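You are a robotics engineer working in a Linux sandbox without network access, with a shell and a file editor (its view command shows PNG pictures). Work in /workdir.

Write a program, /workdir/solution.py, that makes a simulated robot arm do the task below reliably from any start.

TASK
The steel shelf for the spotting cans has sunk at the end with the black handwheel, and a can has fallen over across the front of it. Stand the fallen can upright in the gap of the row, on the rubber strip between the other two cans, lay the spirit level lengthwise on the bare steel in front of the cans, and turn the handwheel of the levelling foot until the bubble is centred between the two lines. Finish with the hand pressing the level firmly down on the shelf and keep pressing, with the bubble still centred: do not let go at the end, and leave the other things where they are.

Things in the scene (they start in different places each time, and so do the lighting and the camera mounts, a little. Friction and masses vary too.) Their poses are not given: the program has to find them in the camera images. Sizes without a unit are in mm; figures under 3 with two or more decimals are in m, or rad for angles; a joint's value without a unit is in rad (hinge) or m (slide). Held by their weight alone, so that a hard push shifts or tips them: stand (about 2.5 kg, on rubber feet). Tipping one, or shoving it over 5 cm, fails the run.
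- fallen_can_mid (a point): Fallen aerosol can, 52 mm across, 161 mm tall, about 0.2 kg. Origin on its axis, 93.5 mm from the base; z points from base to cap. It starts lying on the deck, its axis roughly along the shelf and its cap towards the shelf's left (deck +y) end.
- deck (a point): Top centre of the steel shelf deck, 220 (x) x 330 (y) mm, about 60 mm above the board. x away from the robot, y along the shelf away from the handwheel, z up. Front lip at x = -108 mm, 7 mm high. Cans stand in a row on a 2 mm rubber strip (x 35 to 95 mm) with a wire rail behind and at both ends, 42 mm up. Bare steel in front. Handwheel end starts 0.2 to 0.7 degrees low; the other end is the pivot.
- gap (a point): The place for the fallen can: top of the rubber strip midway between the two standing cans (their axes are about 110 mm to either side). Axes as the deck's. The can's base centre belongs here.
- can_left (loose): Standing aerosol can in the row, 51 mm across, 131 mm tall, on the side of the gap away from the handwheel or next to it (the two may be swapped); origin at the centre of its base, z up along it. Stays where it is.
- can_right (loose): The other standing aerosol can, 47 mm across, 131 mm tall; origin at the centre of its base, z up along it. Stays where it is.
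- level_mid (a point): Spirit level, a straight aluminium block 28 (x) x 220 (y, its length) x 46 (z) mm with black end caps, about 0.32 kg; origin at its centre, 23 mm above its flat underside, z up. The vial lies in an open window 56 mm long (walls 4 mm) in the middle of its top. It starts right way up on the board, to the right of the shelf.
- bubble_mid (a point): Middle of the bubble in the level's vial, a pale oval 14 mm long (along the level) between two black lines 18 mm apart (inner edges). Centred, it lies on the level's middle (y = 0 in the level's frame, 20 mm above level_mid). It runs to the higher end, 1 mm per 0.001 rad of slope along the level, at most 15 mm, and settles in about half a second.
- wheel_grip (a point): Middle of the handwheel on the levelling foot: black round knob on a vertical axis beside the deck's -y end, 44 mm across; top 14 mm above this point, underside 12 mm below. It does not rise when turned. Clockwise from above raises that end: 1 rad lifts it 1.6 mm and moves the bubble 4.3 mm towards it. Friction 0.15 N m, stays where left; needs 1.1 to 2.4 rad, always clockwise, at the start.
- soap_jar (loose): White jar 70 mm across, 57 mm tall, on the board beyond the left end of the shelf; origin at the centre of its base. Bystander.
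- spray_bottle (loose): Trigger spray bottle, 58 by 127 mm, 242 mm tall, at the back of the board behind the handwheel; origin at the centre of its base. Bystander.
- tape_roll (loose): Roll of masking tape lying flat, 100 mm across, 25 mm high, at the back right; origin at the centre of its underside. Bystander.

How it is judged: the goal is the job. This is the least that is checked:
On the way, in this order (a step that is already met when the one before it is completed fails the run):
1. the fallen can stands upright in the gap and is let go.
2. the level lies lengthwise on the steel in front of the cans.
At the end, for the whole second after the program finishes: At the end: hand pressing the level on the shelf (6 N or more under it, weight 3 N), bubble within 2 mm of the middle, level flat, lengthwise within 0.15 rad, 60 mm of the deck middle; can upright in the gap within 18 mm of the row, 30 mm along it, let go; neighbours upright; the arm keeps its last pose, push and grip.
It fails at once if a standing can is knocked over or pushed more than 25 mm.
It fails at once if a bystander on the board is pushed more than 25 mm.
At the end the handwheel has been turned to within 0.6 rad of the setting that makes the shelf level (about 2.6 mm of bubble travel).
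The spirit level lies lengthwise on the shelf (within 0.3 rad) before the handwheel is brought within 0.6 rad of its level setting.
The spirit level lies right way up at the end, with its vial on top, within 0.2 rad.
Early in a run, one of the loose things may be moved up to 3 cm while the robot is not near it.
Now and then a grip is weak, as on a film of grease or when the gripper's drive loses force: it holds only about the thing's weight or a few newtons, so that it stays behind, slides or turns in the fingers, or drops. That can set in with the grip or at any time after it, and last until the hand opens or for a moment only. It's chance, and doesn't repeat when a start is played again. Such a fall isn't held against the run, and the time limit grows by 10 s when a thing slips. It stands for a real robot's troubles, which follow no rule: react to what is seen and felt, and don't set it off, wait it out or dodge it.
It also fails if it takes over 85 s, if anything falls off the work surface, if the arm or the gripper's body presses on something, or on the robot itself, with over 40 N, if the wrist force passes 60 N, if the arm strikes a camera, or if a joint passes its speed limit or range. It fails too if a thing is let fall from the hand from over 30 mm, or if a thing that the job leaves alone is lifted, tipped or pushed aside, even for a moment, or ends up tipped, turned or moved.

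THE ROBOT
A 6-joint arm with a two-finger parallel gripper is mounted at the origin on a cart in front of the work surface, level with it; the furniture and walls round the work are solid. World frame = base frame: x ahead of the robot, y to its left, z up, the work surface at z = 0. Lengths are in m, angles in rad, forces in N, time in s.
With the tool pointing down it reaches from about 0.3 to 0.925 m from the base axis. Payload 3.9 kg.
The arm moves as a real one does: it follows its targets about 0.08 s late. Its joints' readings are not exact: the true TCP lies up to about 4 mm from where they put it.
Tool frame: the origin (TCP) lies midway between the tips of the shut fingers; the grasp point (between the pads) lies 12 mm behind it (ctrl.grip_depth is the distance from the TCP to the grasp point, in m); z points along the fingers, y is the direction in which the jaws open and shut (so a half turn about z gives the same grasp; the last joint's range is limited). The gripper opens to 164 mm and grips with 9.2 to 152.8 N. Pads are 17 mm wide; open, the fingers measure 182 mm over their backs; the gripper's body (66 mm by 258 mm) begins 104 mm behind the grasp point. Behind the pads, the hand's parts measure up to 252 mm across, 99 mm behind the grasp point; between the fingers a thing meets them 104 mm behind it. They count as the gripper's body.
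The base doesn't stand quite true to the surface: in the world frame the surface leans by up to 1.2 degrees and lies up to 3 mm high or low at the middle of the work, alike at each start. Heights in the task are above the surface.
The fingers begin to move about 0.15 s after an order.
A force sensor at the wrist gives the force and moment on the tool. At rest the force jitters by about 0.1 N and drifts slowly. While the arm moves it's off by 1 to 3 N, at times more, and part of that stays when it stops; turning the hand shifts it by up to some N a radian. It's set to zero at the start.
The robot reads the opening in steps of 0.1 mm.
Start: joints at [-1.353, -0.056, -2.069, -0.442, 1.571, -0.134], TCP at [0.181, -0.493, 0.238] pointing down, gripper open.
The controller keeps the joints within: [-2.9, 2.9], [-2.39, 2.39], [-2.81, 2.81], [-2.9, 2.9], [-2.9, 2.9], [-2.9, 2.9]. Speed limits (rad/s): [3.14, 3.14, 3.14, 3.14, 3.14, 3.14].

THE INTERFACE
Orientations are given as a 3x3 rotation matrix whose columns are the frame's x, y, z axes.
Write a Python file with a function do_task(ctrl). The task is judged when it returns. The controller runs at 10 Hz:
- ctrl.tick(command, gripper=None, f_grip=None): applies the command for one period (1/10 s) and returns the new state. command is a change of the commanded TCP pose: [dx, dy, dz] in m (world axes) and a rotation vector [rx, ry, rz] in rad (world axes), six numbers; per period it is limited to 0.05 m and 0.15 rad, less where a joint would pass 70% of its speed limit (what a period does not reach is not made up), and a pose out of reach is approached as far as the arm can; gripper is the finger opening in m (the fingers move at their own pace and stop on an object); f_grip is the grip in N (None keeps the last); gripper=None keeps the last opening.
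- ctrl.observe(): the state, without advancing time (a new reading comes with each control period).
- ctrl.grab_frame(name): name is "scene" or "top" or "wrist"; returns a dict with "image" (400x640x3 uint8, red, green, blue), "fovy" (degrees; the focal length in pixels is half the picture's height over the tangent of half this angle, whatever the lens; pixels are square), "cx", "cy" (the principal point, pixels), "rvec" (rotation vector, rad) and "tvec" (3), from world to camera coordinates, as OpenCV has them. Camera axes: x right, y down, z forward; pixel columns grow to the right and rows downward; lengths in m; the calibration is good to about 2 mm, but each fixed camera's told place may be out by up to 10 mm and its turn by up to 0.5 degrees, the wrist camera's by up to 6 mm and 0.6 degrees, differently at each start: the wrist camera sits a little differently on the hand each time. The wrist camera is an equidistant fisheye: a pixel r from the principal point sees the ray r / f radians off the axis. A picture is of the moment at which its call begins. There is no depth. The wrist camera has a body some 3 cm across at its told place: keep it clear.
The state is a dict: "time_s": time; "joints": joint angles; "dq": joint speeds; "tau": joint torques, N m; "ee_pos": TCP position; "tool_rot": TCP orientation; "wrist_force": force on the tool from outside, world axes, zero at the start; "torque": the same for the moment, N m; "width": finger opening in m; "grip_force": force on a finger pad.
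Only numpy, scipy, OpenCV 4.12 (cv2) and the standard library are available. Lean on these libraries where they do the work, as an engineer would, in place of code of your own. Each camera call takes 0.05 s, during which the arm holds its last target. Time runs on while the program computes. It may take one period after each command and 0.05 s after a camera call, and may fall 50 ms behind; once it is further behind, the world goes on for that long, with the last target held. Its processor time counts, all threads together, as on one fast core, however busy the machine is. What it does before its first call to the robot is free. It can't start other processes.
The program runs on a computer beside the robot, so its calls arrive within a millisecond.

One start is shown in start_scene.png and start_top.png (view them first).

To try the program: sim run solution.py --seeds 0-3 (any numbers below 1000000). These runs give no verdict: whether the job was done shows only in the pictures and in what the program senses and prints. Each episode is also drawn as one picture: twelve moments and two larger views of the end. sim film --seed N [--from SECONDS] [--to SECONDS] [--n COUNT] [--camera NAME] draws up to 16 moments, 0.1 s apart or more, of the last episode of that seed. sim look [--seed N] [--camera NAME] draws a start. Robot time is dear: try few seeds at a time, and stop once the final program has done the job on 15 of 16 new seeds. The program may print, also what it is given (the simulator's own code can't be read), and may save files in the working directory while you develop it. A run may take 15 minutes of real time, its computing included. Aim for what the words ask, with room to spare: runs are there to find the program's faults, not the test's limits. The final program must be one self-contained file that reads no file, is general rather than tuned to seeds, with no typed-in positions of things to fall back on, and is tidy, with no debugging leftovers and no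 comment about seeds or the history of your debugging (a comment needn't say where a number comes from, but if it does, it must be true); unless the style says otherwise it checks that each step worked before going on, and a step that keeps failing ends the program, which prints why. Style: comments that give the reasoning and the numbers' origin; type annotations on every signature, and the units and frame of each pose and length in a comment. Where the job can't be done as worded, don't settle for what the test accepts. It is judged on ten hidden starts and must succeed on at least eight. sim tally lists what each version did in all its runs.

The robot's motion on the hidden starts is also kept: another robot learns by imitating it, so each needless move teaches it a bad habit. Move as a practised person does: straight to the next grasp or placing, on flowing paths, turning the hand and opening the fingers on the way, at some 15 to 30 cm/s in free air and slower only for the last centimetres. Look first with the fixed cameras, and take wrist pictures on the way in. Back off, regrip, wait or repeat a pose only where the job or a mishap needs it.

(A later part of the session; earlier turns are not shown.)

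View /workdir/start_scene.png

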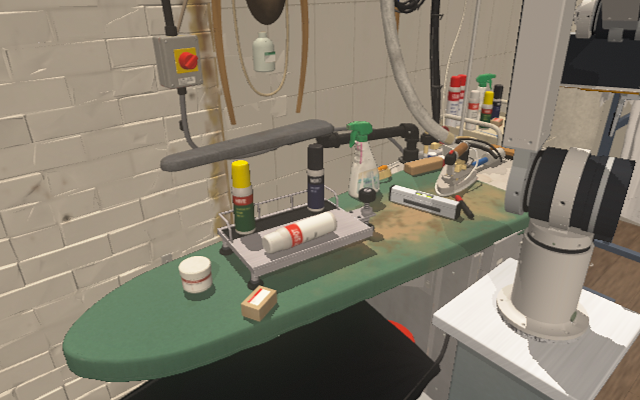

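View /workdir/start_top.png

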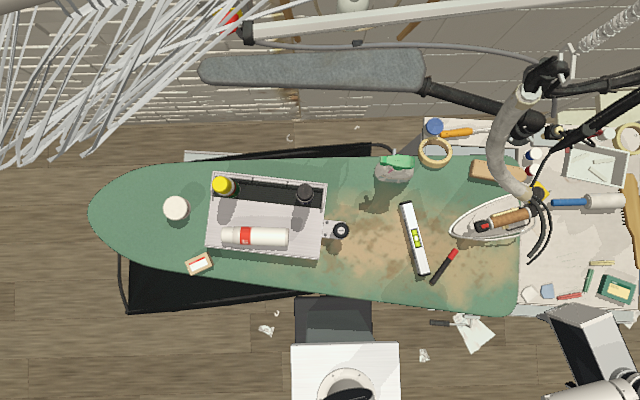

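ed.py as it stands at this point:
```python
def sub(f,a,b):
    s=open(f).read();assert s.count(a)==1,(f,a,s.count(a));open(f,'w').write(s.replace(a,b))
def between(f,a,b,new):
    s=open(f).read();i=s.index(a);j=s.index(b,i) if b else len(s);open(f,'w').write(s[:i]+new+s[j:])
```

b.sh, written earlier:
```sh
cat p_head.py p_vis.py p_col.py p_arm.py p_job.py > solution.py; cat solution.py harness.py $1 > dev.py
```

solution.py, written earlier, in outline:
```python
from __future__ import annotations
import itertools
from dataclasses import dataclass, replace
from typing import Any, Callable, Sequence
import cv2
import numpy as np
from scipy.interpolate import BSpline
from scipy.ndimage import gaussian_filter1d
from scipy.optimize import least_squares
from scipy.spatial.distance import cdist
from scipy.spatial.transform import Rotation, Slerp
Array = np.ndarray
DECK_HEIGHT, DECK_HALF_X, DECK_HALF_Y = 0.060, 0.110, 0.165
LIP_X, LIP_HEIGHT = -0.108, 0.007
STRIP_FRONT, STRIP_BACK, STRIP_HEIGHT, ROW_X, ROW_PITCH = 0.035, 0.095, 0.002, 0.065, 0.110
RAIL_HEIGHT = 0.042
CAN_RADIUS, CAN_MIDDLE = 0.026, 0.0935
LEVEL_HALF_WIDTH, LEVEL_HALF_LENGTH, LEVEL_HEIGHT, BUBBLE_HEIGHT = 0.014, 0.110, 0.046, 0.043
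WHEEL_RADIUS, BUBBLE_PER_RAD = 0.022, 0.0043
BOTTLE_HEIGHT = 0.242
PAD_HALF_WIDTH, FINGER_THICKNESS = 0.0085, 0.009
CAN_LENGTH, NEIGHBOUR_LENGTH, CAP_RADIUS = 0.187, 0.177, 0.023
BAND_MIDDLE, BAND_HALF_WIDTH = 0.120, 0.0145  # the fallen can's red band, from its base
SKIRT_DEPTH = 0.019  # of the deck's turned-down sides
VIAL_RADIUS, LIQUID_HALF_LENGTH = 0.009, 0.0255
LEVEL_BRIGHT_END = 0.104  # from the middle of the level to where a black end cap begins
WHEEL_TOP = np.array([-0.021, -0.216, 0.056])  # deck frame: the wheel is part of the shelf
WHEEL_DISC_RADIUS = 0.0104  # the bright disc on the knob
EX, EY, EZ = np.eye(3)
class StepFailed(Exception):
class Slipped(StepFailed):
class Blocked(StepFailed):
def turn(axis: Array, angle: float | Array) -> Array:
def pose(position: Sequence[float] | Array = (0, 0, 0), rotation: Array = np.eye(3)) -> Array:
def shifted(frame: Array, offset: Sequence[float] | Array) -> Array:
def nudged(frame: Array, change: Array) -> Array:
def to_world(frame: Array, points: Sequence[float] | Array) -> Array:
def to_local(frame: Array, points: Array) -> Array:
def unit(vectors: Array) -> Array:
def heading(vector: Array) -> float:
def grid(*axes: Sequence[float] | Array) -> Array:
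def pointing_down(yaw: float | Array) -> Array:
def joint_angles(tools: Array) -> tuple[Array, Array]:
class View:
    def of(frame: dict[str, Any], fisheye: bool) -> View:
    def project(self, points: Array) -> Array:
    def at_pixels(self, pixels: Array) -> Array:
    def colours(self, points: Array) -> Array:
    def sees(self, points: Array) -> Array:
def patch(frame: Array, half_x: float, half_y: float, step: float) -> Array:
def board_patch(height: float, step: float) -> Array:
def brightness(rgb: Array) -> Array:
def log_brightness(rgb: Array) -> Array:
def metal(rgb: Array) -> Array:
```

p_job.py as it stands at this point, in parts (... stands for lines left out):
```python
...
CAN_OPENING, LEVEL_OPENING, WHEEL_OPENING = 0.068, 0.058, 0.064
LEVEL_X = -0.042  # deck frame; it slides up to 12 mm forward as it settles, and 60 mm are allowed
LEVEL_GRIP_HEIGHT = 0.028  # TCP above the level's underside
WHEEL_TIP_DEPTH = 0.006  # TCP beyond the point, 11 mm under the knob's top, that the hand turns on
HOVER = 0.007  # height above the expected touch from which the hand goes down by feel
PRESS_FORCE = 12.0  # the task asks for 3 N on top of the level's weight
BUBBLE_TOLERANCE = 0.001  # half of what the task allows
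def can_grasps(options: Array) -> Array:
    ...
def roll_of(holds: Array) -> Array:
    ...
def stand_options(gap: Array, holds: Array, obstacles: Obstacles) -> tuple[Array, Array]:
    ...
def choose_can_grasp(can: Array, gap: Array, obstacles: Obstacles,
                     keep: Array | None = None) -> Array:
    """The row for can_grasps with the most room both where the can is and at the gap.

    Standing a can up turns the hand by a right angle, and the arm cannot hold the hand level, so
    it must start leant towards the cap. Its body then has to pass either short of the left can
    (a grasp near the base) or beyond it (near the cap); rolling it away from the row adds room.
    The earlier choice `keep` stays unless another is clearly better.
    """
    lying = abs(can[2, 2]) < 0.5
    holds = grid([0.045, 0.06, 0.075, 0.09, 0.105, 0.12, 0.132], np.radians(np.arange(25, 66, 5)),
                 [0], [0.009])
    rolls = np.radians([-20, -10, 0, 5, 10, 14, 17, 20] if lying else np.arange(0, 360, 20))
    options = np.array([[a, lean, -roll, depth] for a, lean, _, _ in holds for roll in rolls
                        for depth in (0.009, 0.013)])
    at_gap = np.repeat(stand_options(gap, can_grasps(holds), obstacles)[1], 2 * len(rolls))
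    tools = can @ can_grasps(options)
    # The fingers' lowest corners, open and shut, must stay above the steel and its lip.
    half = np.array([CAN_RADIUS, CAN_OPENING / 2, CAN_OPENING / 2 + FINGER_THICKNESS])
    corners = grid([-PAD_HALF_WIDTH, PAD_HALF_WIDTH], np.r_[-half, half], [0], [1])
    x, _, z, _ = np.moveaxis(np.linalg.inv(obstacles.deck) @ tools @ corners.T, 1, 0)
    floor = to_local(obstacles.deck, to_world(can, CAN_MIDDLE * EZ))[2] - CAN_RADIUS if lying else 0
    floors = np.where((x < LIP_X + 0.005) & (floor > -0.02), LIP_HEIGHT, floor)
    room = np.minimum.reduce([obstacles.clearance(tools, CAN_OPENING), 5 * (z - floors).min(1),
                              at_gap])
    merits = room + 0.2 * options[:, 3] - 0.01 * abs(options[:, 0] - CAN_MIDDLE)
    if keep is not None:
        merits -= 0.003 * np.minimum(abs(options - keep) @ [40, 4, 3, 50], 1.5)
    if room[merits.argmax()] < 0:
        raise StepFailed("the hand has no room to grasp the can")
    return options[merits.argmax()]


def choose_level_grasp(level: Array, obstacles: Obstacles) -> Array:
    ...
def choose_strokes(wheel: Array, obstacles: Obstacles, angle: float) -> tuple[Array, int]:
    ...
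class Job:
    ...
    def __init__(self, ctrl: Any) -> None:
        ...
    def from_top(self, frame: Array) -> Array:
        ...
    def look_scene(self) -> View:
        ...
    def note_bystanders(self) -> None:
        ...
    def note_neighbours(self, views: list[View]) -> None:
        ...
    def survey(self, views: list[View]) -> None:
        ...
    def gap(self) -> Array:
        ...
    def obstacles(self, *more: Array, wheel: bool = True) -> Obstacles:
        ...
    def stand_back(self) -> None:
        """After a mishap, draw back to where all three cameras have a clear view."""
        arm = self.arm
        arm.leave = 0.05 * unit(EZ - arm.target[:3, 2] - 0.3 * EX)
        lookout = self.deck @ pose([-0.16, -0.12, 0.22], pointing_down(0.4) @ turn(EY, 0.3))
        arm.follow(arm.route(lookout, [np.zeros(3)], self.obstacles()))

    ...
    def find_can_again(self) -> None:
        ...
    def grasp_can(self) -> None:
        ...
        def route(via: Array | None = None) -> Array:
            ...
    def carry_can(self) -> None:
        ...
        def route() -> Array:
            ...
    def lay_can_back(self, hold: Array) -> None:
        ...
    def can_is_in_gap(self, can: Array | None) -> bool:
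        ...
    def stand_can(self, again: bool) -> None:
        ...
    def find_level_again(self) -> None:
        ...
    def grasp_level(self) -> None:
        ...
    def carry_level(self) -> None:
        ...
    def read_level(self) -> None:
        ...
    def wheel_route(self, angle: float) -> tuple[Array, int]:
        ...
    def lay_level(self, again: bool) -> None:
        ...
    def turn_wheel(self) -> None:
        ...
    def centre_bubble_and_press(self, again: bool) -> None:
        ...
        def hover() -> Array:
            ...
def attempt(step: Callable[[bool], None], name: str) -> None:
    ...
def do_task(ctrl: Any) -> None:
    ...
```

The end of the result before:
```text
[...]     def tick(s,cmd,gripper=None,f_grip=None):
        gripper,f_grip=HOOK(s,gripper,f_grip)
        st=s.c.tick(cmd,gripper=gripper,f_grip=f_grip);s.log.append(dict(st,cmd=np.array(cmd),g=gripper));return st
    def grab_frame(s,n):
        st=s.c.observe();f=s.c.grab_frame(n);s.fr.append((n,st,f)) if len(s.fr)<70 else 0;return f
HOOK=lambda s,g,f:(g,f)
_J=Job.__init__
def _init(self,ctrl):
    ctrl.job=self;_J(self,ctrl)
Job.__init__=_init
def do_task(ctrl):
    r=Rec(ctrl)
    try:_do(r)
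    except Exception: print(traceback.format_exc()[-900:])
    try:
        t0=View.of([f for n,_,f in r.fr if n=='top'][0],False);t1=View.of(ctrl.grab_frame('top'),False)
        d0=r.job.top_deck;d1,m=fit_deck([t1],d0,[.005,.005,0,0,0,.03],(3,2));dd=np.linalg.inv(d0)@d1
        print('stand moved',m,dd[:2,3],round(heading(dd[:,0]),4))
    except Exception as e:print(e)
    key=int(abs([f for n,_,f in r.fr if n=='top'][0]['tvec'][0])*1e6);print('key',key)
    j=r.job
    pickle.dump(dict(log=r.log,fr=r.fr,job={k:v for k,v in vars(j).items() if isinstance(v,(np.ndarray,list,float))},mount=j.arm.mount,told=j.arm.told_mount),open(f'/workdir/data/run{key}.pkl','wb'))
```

```bash
cd /workdir && sed -n 228,305p p_vis.py; echo ......; sed -n 268,315p p_job.py; ls -t pics | head; sim tally | tail -20; cat lg.py t5.py
```

```text
                       for x, y, count, rising in ((STRIP_FRONT, 0.15, 20, -EX),
                                                   (STRIP_BACK, 0.06, 6, EX))])

    def measure(frame: Array, reach: float) -> list[Edges]:
        found = []
        for view in views:
            # Each side shows against the board at its top or at the foot of its skirt,
            # whichever looks further out from where the camera is.
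            eye = to_local(frame, view.camera[:3, 3])
            z = LIP_HEIGHT if eye[0] > -DECK_HALF_X else -SKIRT_DEPTH
            rim = [line([-DECK_HALF_X, -0.15, z], [-DECK_HALF_X, 0.15, z], 14, EX)]
            for side, x in ((1, 0.025), (-1, -0.055)):
                y, z = side * DECK_HALF_Y, 0.0 if side * eye[1] < DECK_HALF_Y else -SKIRT_DEPTH
                rim.append(line([-0.1, y, z], [x, y, z], 10, -side * EY))
            found += [find_edges(view, frame, strip, brightness, reach, 12),
                      find_edges(view, frame, np.vstack(rim), metal, reach, 2.5)]
            if view.fisheye and reach < 8:
                found.append(find_edges(view, frame, wheel_edges(WHEEL_TOP), brightness, reach, 12))
        return found

    return fit_pose(prior, spread, measure, reaches)


def find_deck(top: View) -> Array:
    """The deck's pose as the top camera has it: bright steel with a dark strip behind."""
    step = 0.005
    points = board_patch(DECK_HEIGHT, step)
    rgb = top.colours(points)
    picture = (metal(rgb) > 25).astype(np.float32) - (brightness(rgb) < 85)
    cells, matches = patch(pose(), 0.15, 0.2, step), []
    for yaw in np.arange(-0.32, 0.33, 0.04):
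        x, y, _ = np.moveaxis(cells @ turn(EZ, yaw), -1, 0)
        inside = abs(y) < DECK_HALF_Y
        template = (inside & (x > -DECK_HALF_X) & (x < STRIP_FRONT)).astype(np.float32)
        template -= inside & (x > STRIP_FRONT) & (x < STRIP_BACK)
        _, score, _, (column, row) = cv2.minMaxLoc(
            cv2.matchTemplate(picture, template, cv2.TM_CCOEFF_NORMED))
        matches.append((score, yaw, row + cells.shape[0] // 2, column + cells.shape[1] // 2))
    score, yaw, row, column = max(matches)
    if score < 0.5:
        raise StepFailed("the shelf is not in the top camera's picture")
    rough = pose(points[row, column], turn(EZ, yaw))
    return fit_deck([top], rough, [0.01, 0.01, 0, 0, 0, 0.05], (4, 2))[0]


def lying_can(band: Array, direction: Array) -> Array:
    """Pose of a lying can from its band's centre and its axis; the can's x axis points up."""
    up = unit(EZ - direction[2] * direction)
    return pose(band - BAND_MIDDLE * direction, np.c_[up, np.cross(direction, up), direction])


def find_lying_can(top: View, height: float) -> Array | None:
    """Pose of the can if it lies anywhere with its axis at about the given height."""
    step = 0.002
    points = board_patch(height, step)
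    angles = np.arange(-np.pi, np.pi, 0.03)
    along = np.r_[np.linspace(-0.112, -0.022, 10), np.linspace(0.022, 0.058, 4)]
    flanks = [turn(EZ, angles) @ grid(along, [-r, r], [0.0]).T for r in (0.019, 0.031)]
    best, least = None, 0.6
    for blob in blobs(redness(top.colours(points)) > 0.3, points):
        # The band covers 52 x 29 mm; the other red things are far smaller or have no white body.
        if not 0.0009 < len(blob) * step**2 < 0.0022:
            continue
        band = blob.mean(0)
        inner, outer = (top.colours(band + flank.transpose(0, 2, 1)) for flank in flanks)
        white = (metal(inner) > 20) & (brightness(inner) > 100)
        contrast = np.where(metal(outer) > 20, (warmth(inner) - warmth(outer)) / 0.008, 1)
        scores = (white * (0.3 + 0.7 * np.clip(contrast, -1, 1))).mean(1)
        scores = gaussian_filter1d(scores, 1.5, mode="wrap")
        if scores.max() > least:
            best, least = lying_can(band, turn(EZ, angles[scores.argmax()]) @ EX), scores.max()
    return best


def fit_can(views: list[View], prior: Array, spread: Sequence[float],
            reaches: Sequence[float]) -> tuple[Array, int]:
    """Fit the white can's pose to the outline and rims of its red band and to its flanks."""
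    def measure(frame: Array, reach: float) -> list[Edges]:
......
        """Swing the held can upright and into the gap from the front, and set it down."""
        arm = self.arm
        self.note_bystanders()
        first = self.from_top(self.first_can)
        seen, matches = fit_can([self.first_scene], first, [0.01, 0.01, 0.01, 0, 0, 0], (9, 3, 2))
        if matches >= 14:
            self.scene_error = seen[:3, 3] - first[:3, 3]
        print('scene', matches, self.scene_error, 'width', arm.held_width)
        hold = np.linalg.inv(self.can) @ arm.tool  # the tool's pose in the can's frame
        hold[:3, 3] -= (hold[:3, 3] @ hold[:3, 1]) * hold[:3, 1]  # the fingers have centred it
        grasp, lift = arm.target, 0.05 * unit(EZ - 0.3 * EX)
        entries = [self.deck[:3, :3] @ [x, 0, z]
                   for x, z in ((-0.04, 0.03), (-0.07, 0.03), (-0.03, 0.045))]

        def route() -> Array:
            goals, merits = stand_options(self.gap, hold[None], self.obstacles())
            if merits[0] < -0.002:
                self.lay_can_back(hold)
                raise StepFailed("the can has turned too far in the fingers to be stood up")
            return arm.route(shifted(goals[0], HOVER * EZ), entries, self.obstacles(),
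                             can_spheres(np.linalg.inv(hold)))

        arm.leave = lift
        poses = route()
        arm.follow(poses[:5])
        if find_held_can([arm.look("wrist")], hold) is not hold:
            arm.stop()  # one end has stayed on the deck: lay it back
            arm.follow(steered(timed(straight(arm.target, grasp[:3, 3] - arm.target[:3, 3])), grasp))
            raise StepFailed("the can turned in the fingers as it was lifted")
        poses = poses[5:]
        for _ in range(4):
            try:
                arm.follow(poses[:-5])
                views = [arm.look("wrist"), self.look_scene()]
                seen = find_held_can(views, hold)
                if seen is hold:
                    arm.follow(poses[-5:])
                    break
                print("The can has shifted in the fingers; allowing for that.")
                hold = seen
                arm.stop()
            except Blocked:
                print("The can met something short of the gap; lifting it clear.")
            arm.leave = 0.025 * unit(EZ - EX)
            poses = route()
        else:
            raise StepFailed("the can keeps shifting in the fingers")
        arm.touch_down(0.03)
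film_41_7.png
film_41_6.png
film_41_5.png
film_41_4.png
film_41_3.png
film_41_2.png
film_41_1.png
film_41_0.png
a.png
film_33_8.png
version 1, cap.py: 4 runs, on seeds 0-3; peak wrist force 0 N, highest fall 0 mm, largest shift of a thing to be left alone 1 mm
version 2, cap.py: 12 runs, on seeds 4-15; peak wrist force 0 N, highest fall 0 mm, largest shift of a thing to be left alone 0 mm
version 3, ex.py: 1 runs, on seeds 0; peak wrist force 2 N, highest fall 0 mm, largest shift of a thing to be left alone 0 mm
version 4, dev.py: 1 runs, on seeds 0; peak wrist force 6 N, highest fall 0 mm, largest shift of a thing to be left alone 0 mm
version 5, dev.py: 2 runs, on seeds 0-1; peak wrist force 7 N, highest fall 0 mm, largest shift of a thing to be left alone 1 mm
version 6, dev.py: 2 runs, on seeds 0-1; peak wrist force 11 N, highest fall 2 mm, largest shift of a thing to be left alone 5 mm
version 7, dev.py: 1 runs, on seeds 0; peak wrist force 20 N, highest fall 0 mm, largest shift of a thing to be left alone 5 mm
version 8, dev.py: 4 runs, on seeds 0-3; peak wrist force 14 N, highest fall 0 mm, largest shift of a thing to be left alone 3 mm
version 9, dev.py: 6 runs, on seeds 3-8; peak wrist force 19 N, highest fall 0 mm, largest shift of a thing to be left alone 3 mm
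version 10, dev.py: 8 runs, on seeds 0-7; peak wrist force 19 N, highest fall 88 mm, largest shift of a thing to be left alone 3 mm
The program as it stands hasn't run.
import pickle,sys,numpy as np,cv2
np.set_printoptions(precision=1,suppress=True,linewidth=200)
r=pickle.load(open(f'data/run{sys.argv[1]}.pkl','rb'));a,b=float(sys.argv[2]),float(sys.argv[3])
for s in r['log']:
    if a<=s['time_s']<=b:print('%5.2f'%s['time_s'],s['ee_pos']*1e3,'v%3.0f w%.2f'%(np.linalg.norm(s['cmd'][:3])*1e4,np.linalg.norm(s['cmd'][3:])*10),s['wrist_force'],s['torque']*100,'%.1f %.0f'%(s['width']*1e3,s['grip_force']))
w=[f['image'].copy() for n,s,f in r['fr'] if n=='wrist'][1:]
print([(n,round(s['time_s'],2)) for n,s,f in r['fr']])
while len(w)%3:w.append(w[0]*0)
cv2.imwrite('pics/a.png',np.vstack([np.hstack(w[i:i+3])[:290] for i in range(0,len(w),3)])[...,::-1])
import pickle,io,contextlib,time,sys
from v import D
import solution as S
from solution import *
np.set_printoptions(precision=2,suppress=True,linewidth=200)
class Ctl:
    def __init__(s,d):s.s=dict(d['state']);s.d=d;s.T=[];s.t=time.process_time();s.lag=[];s.w=[]
    def observe(s):return dict(s.s)
    def grab_frame(s,n):return s.d[n]
    def tick(s,c,gripper,f_grip):
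        s.lag.append(time.process_time()-s.t)
        s.s['ee_pos']=s.s['ee_pos']+c[:3];s.s['tool_rot']=Rotation.from_rotvec(c[3:]).as_matrix()@s.s['tool_rot'];s.s['width']=gripper or s.obj;s.T.append(pose(s.s['ee_pos'],s.s['tool_rot']));s.t=time.process_time();return dict(s.s)
co=Arm.close_on
def cl(s,w,g):s.ctrl.obj=w;co(s,w,g)
Arm.close_on=cl
def td(s,f):s.step(shifted(s.target,-HOVER*EZ));return s.force-12*EZ
Arm.touch_down=td
W={}
S.calibrate_wrist=lambda v,t,w:np.linalg.inv(t)@v.camera
S.find_deck=lambda t:W['deck'];S.find_lying_can=lambda t,h:W['can'];S.find_level=lambda t,h:W['lev'];S.find_bottle=lambda t:W['bot']
S.fit_deck=S.fit_can=S.fit_level=lambda v,p,*a:(p,99);S.fit_wheel=lambda v,p:(p,99)
S.find_neighbour=lambda v,d,s:W['nb'][s<0];S.find_held_can=lambda v,h:h;S.find_standing_can=lambda v,d,n,w:d@pose(n)
S.read_bubble=lambda v,l:W['b'].pop(0) if W['b'] else 0.0
pp=S.plan_path;paths=[]
mv=float(sys.argv[2]) if len(sys.argv)>2 else 0
res=[]
for i in range(int(sys.argv[1])):
    rg=np.random.default_rng(i);U=rg.uniform
    deck=pose([U(.515,.58),U(.135,.225),.059],turn(EZ,U(-.155,.155)));h=U(-.11,.11);d=np.array([-np.sin(h),np.cos(h),0]);mid=np.array([U(-.078,-.05),U(-.025,.04),.023])
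    W.update(deck=deck,can=deck@lying_can(mid+(BAND_MIDDLE-CAN_MIDDLE)*d,d),lev=pose([U(.45,.52),U(-.24,-.185),0],turn(EZ,1.57+U(-.3,.3))),bot=pose([U(.63,.66),U(-.16,-.125),0],turn(EZ,1.57+U(-.2,.2))),nb=[np.array([.061+U(-.003,.003),s*.111+U(-.007,.007),0]) for s in(1,-1)],b=[U(.0047,.0105)])
    a=U(0,6.28);sh=mv*np.array([np.cos(a),np.sin(a),0]);k=i%4
    if k<2:W['nb'][k]=W['nb'][k]+sh
    else:n=('bot','lev')[k-2];W[n]=shifted(W[n],sh)
    c=Ctl(D[0]);o=io.StringIO()
    with contextlib.redirect_stdout(o):do_task(c)
    L=o.getvalue().split('\n');T=np.array(c.T);q,f=joint_angles(T)
    bad=[l for l in L if 'try 1' in l or 'Giving' in l]
    for l in L:
        if l.startswith('  path'):
            m,w=map(float,l.split()[-2:])
            if m<min(w,.008) or '0.15' in l:bad.append(l[7:].replace('array',''))
    st=[l.split()[2] for l in L if l.startswith('strokes')][-1:]
    res.append([len(T),abs(q[:,3]).max(),abs(q[:,2]).max(),abs(np.diff(q,axis=0)).max()*10,max(c.lag),int(st[0]) if st else 0,f[:,1].min()])
    if bad:print(i,deck[:2,3],[l for l in L if l.startswith('choice')][:1],bad)
res=np.array(res);print(res.mean(0),res.max(0),res.min(0),np.bincount(res[:,5].astype(int)))
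```

View /workdir/pics/film_41_4.png

View /workdir/pics/film_41_1.png

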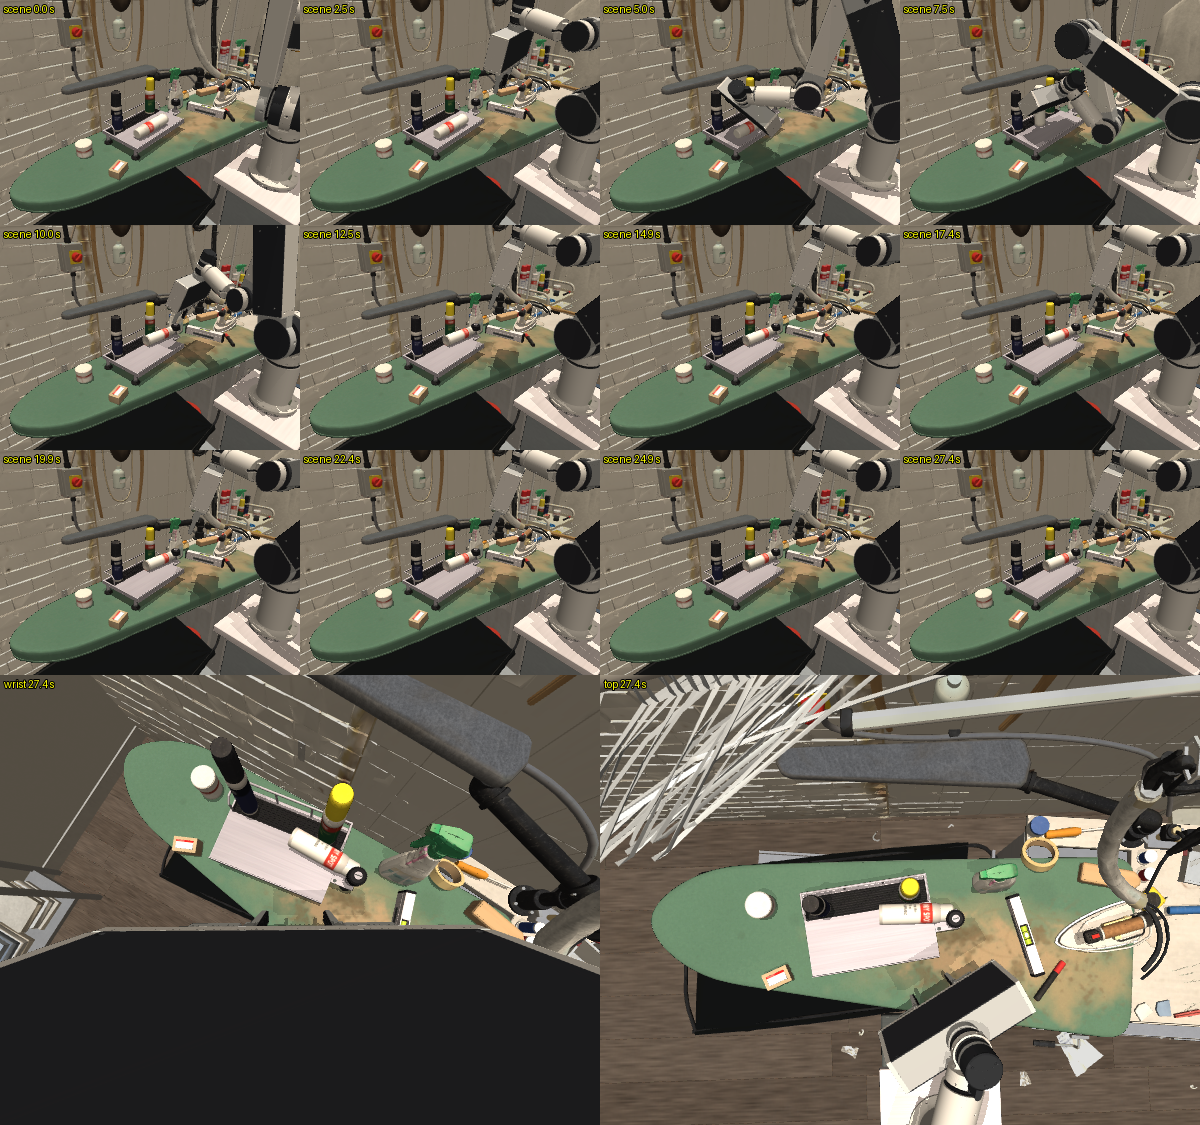

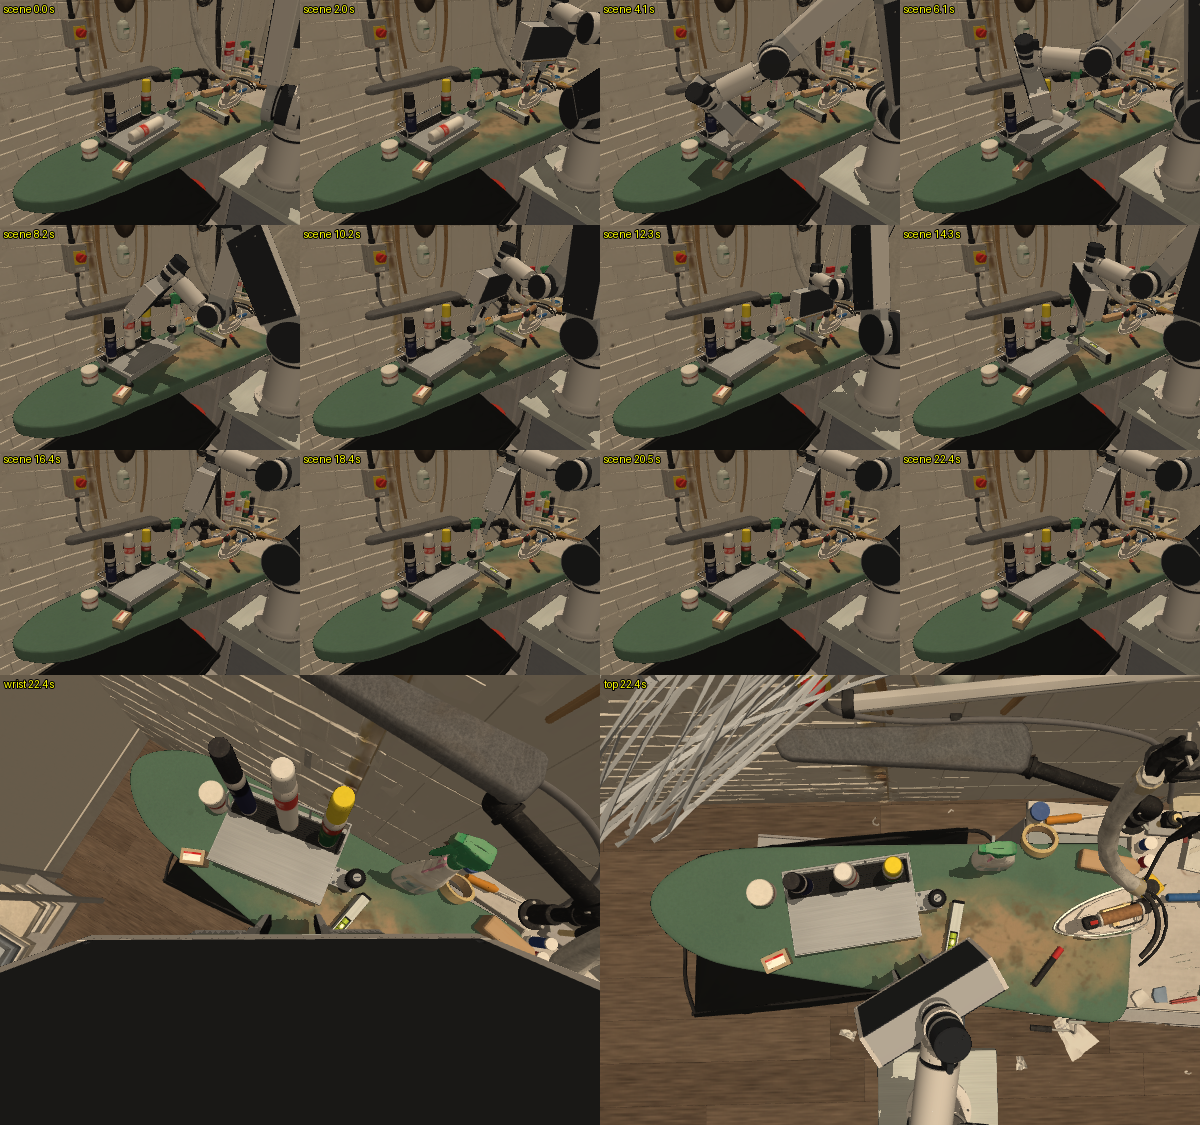

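```bash
cd /workdir && cat > t6.py <<'E'
import pickle,time
from solution import *
import solution as S
np.set_printoptions(precision=3,suppress=True,linewidth=200)
def L(k):
    r=pickle.load(open(f'data/run{k}.pkl','rb'));j=Job.__new__(Job);vars(j).update(r['job']);return r,j
r,j=L(116553)
tops=[View.of(f,False) for n,s,f in r['fr'] if n=='top'];top=tops[-1]
print(top.camera[:3,3])
for h in (DECK_HEIGHT+CAN_RADIUS,CAN_RADIUS):
    c=find_lying_can(top,h);print(c if c is None else np.linalg.inv(j.top_deck)@c)
pts=board_patch(DECK_HEIGHT+CAN_RADIUS,.002)
print([(len(b)*4e-6,to_local(j.top_deck,b.mean(0))) for b in blobs(redness(top.colours(pts))>.3,pts)])
r,j=L(106991)
print(np.linalg.inv(j.deck)@j.can, j.neighbours)
ch=choose_can_grasp(j.can,j.gap,j.obstacles());g=j.can@can_grasps(ch[None])[0];print(ch,g,joint_angles(g[None]),j.obstacles().clearance(g[None],CAN_OPENING))
print(r['log'][-1]['tool_rot'],r['log'][-1]['joints'])
back,axis=-g[:3,2],j.can[:3,2];across=unit(back-(back@axis)*axis)
o=j.obstacles(can_spheres(j.can))
for e in [0.07 * across, 0.075 * unit(across + back), 0.075 * unit(across - 0.4 * EX)]:
    p=straight(g,e)[::6];print(o.clearance_under_way(p,CAN_OPENING,NO_LOAD),arm_comfort(p))
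E
python3 t6.py
```

```text
[0.482 0.107 1.387]
None
None
[(0.000808, array([ 0.004, -0.146,  0.026])), (0.000576, array([-0.18 , -0.452,  0.026])), (0.00028, array([-0.118, -0.555,  0.026])), (0.000188, array([-0.085,  0.248,  0.026])), (1.6e-05, array([ 0.143, -0.536,  0.026])), (1.2e-05, array([ 0.145, -0.501,  0.026])), (8e-06, array([ 0.145, -0.486,  0.026])), (8e-06, array([ 0.151, -0.477,  0.026]))]
[[ 1.     0.    -0.    -0.   ]
 [-0.     1.    -0.    -0.029]
 [-0.     0.     1.    -0.   ]
 [ 0.     0.     0.     1.   ]] [array([0.061, 0.112, 0.   ]), array([ 0.064, -0.116,  0.   ])]
[ 0.12   0.785 -3.491  0.013] [[ 0.67  -0.319  0.671  0.531]
 [-0.221 -0.948 -0.231  0.113]
 [ 0.709  0.006 -0.705  0.172]
 [ 0.     0.     0.     1.   ]] (array([[ 0.324,  0.707, -2.664, -2.473,  1.124,  0.488]]), array([[0.194, 0.249]])) [0.026]
[[ 0.87   0.411  0.271]
 [ 0.395 -0.911  0.115]
 [ 0.294  0.007 -0.956]] [-0.298 -0.76  -2.498 -0.398  1.761 -0.701]
[-0.001  0.     0.007  0.007  0.001] [0.013 0.01  0.007 0.003 0.   ]
[-0.001 -0.     0.007  0.007  0.001] [0.013 0.01  0.007 0.004 0.001]
[-0.001 -0.001  0.006  0.004 -0.003] [ 0.013  0.009  0.006  0.002 -0.002]
```

```bash
cd /workdir && cat > e1.py <<'E'
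from ed import *
sub('p_vis.py','''    for blob in blobs(redness(top.colours(points)) > 0.3, points):
        # The band covers 52 x 29 mm; the other red things are far smaller or have no white body.
        if not 0.0009 < len(blob) * step**2 < 0.0022:''','''    red = (redness(top.colours(points)) > 0.3).astype(np.uint8)
    red = cv2.morphologyEx(red, cv2.MORPH_CLOSE, np.ones((5, 5), np.uint8))  # over the lettering
    for blob in blobs(red, points):
        # The band covers 52 x 29 mm; the other red things are far smaller or have no white body.
        if not 0.0008 < len(blob) * step**2 < 0.0022:''')
sub('p_job.py','''    rolls = np.radians([-20, -10, 0, 5, 10, 14, 17, 20] if lying else np.arange(0, 360, 20))
''','''    rolls = np.radians([-20, -10, 0, 5, 10, 14, 17, 20] if lying else np.arange(0, 360, 20))
    rolls *= np.copysign(1, can[1, 2]) if lying else 1  # away from the row, whichever way it lies
''')
sub('p_job.py','''    merits = room + 0.2''','''    if not lying:  # the hand comes in from the side, where the arm is more folded
        room = np.minimum(room, 2 * arm_comfort(shifted(tools, -0.07 * unit(tools[:, :3, 2] * [1, 1, 0]))))
    merits = room + 0.2''')
sub('p_job.py','pose([-0.16, -0.12, 0.22], pointing_down(0.4) @ turn(EY, 0.3))','pose([-0.19, -0.08, 0.19], pointing_down(0.1) @ turn(EY, 0.3))')
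E
python3 e1.py; sh b.sh; python3 t6.py
sed -e '/^pp=S.plan_path/,$d' t5.py > t7.py; cat >> t7.py <<'E'
import collections
cnt=collections.Counter()
for i in range(int(sys.argv[1])):
    rg=np.random.default_rng(i);U=rg.uniform
    deck=pose([U(.515,.58),U(.135,.225),.059],turn(EZ,U(-.155,.155)));k=i%4
    h=[0,U(-.3,.3),U(-.3,.3)+np.pi,U(-3,3)][k];d=np.array([-np.sin(h),np.cos(h),0]);mid=np.array([U(-.078,-.0),U(-.1,.08),.026])
    if k==3: mid[0]=U(-.05,0);mid[1]=U(-.03,.03)
    can=deck@(lying_can(mid+(BAND_MIDDLE-CAN_MIDDLE)*d,d) if k else pose([U(-.08,.05),U(-.06,.06),0]))
    W.update(deck=deck,can=can,lev=pose([U(.45,.52),U(-.24,-.185),0],turn(EZ,1.57+U(-.3,.3))),bot=pose([U(.63,.66),U(-.16,-.125),0],turn(EZ,1.57+U(-.2,.2))),nb=[np.array([.061+U(-.003,.003),s*.111+U(-.007,.007),0]) for s in(1,-1)],b=[])
    c=Ctl(D[0]);o=io.StringIO();res='ok'
    with contextlib.redirect_stdout(o):
        j=Job(c);j.surveyed=True;j.neighbours=W['nb']
        try:
            j.stand_back();n=len(c.T);j.grasp_can();j.carry_can()
        except StepFailed as e:res=str(e)
    cnt[k,res]+=1
    if res!='ok' and k<2:print(k,res,deck[:2,3],to_local(deck,can[:3,3]),[l for l in o.getvalue().split('\n') if l.startswith('choice')])
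for k in sorted(cnt):print(k,cnt[k])
print(arm_comfort(np.array(c.T[n-1:n])))
E
python3 t7.py 100
```

```text
[0.482 0.107 1.387]
[[ 0.    -0.991 -0.133  0.02 ]
 [ 0.     0.133 -0.991 -0.026]
 [ 1.     0.     0.     0.026]
 [ 0.     0.     0.     1.   ]]
[[ 0.    -0.991 -0.133  0.023]
 [ 0.     0.133 -0.991 -0.03 ]
 [ 1.     0.     0.    -0.034]
 [ 0.     0.     0.     1.   ]]
[(0.000808, array([ 0.004, -0.146,  0.026])), (0.000576, array([-0.18 , -0.452,  0.026])), (0.00028, array([-0.118, -0.555,  0.026])), (0.000188, array([-0.085,  0.248,  0.026])), (1.6e-05, array([ 0.143, -0.536,  0.026])), (1.2e-05, array([ 0.145, -0.501,  0.026])), (8e-06, array([ 0.145, -0.486,  0.026])), (8e-06, array([ 0.151, -0.477,  0.026]))]
[[ 1.     0.    -0.    -0.   ]
 [-0.     1.    -0.    -0.029]
 [-0.     0.     1.    -0.   ]
 [ 0.     0.     0.     1.   ]] [array([0.061, 0.112, 0.   ]), array([ 0.064, -0.116,  0.   ])]
[ 0.12   0.873 -4.887  0.013] [[-0.115 -0.989 -0.096  0.524]
 [-0.753  0.15  -0.641  0.109]
 [ 0.648 -0.002 -0.762  0.172]
 [ 0.     0.     0.     1.   ]] (array([[ 0.392,  0.288, -1.832, -0.136,  0.982,  2.241]]), array([[0.424, 0.493]])) [0.029]
[[ 0.87   0.411  0.271]
 [ 0.395 -0.911  0.115]
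 [ 0.294  0.007 -0.956]] [-0.298 -0.76  -2.498 -0.398  1.761 -0.701]
[-0.001  0.     0.007 -0.002 -0.002] [0.063 0.064 0.062 0.06  0.058]
[-0.001 -0.     0.007  0.017  0.024] [0.063 0.064 0.062 0.06  0.058]
[-0.001 -0.005 -0.002 -0.002 -0.002] [0.063 0.063 0.061 0.058 0.056]
1 the hand has no room to grasp the can [0.53 0.14] [-0.01 -0.05  0.03] []
1 the hand has no room to grasp the can [0.54 0.2 ] [ 0.01 -0.02  0.03] []
(0, 'ok') 25
(1, 'ok') 23
(1, 'the hand has no room to grasp the can') 2
(2, 'ok') 23
(2, 'the hand has no room to grasp the can') 2
(3, 'ok') 16
(3, 'the hand has no room to grasp the can') 8
(3, 'there is no clear path for the hand') 1
[0.01]
```

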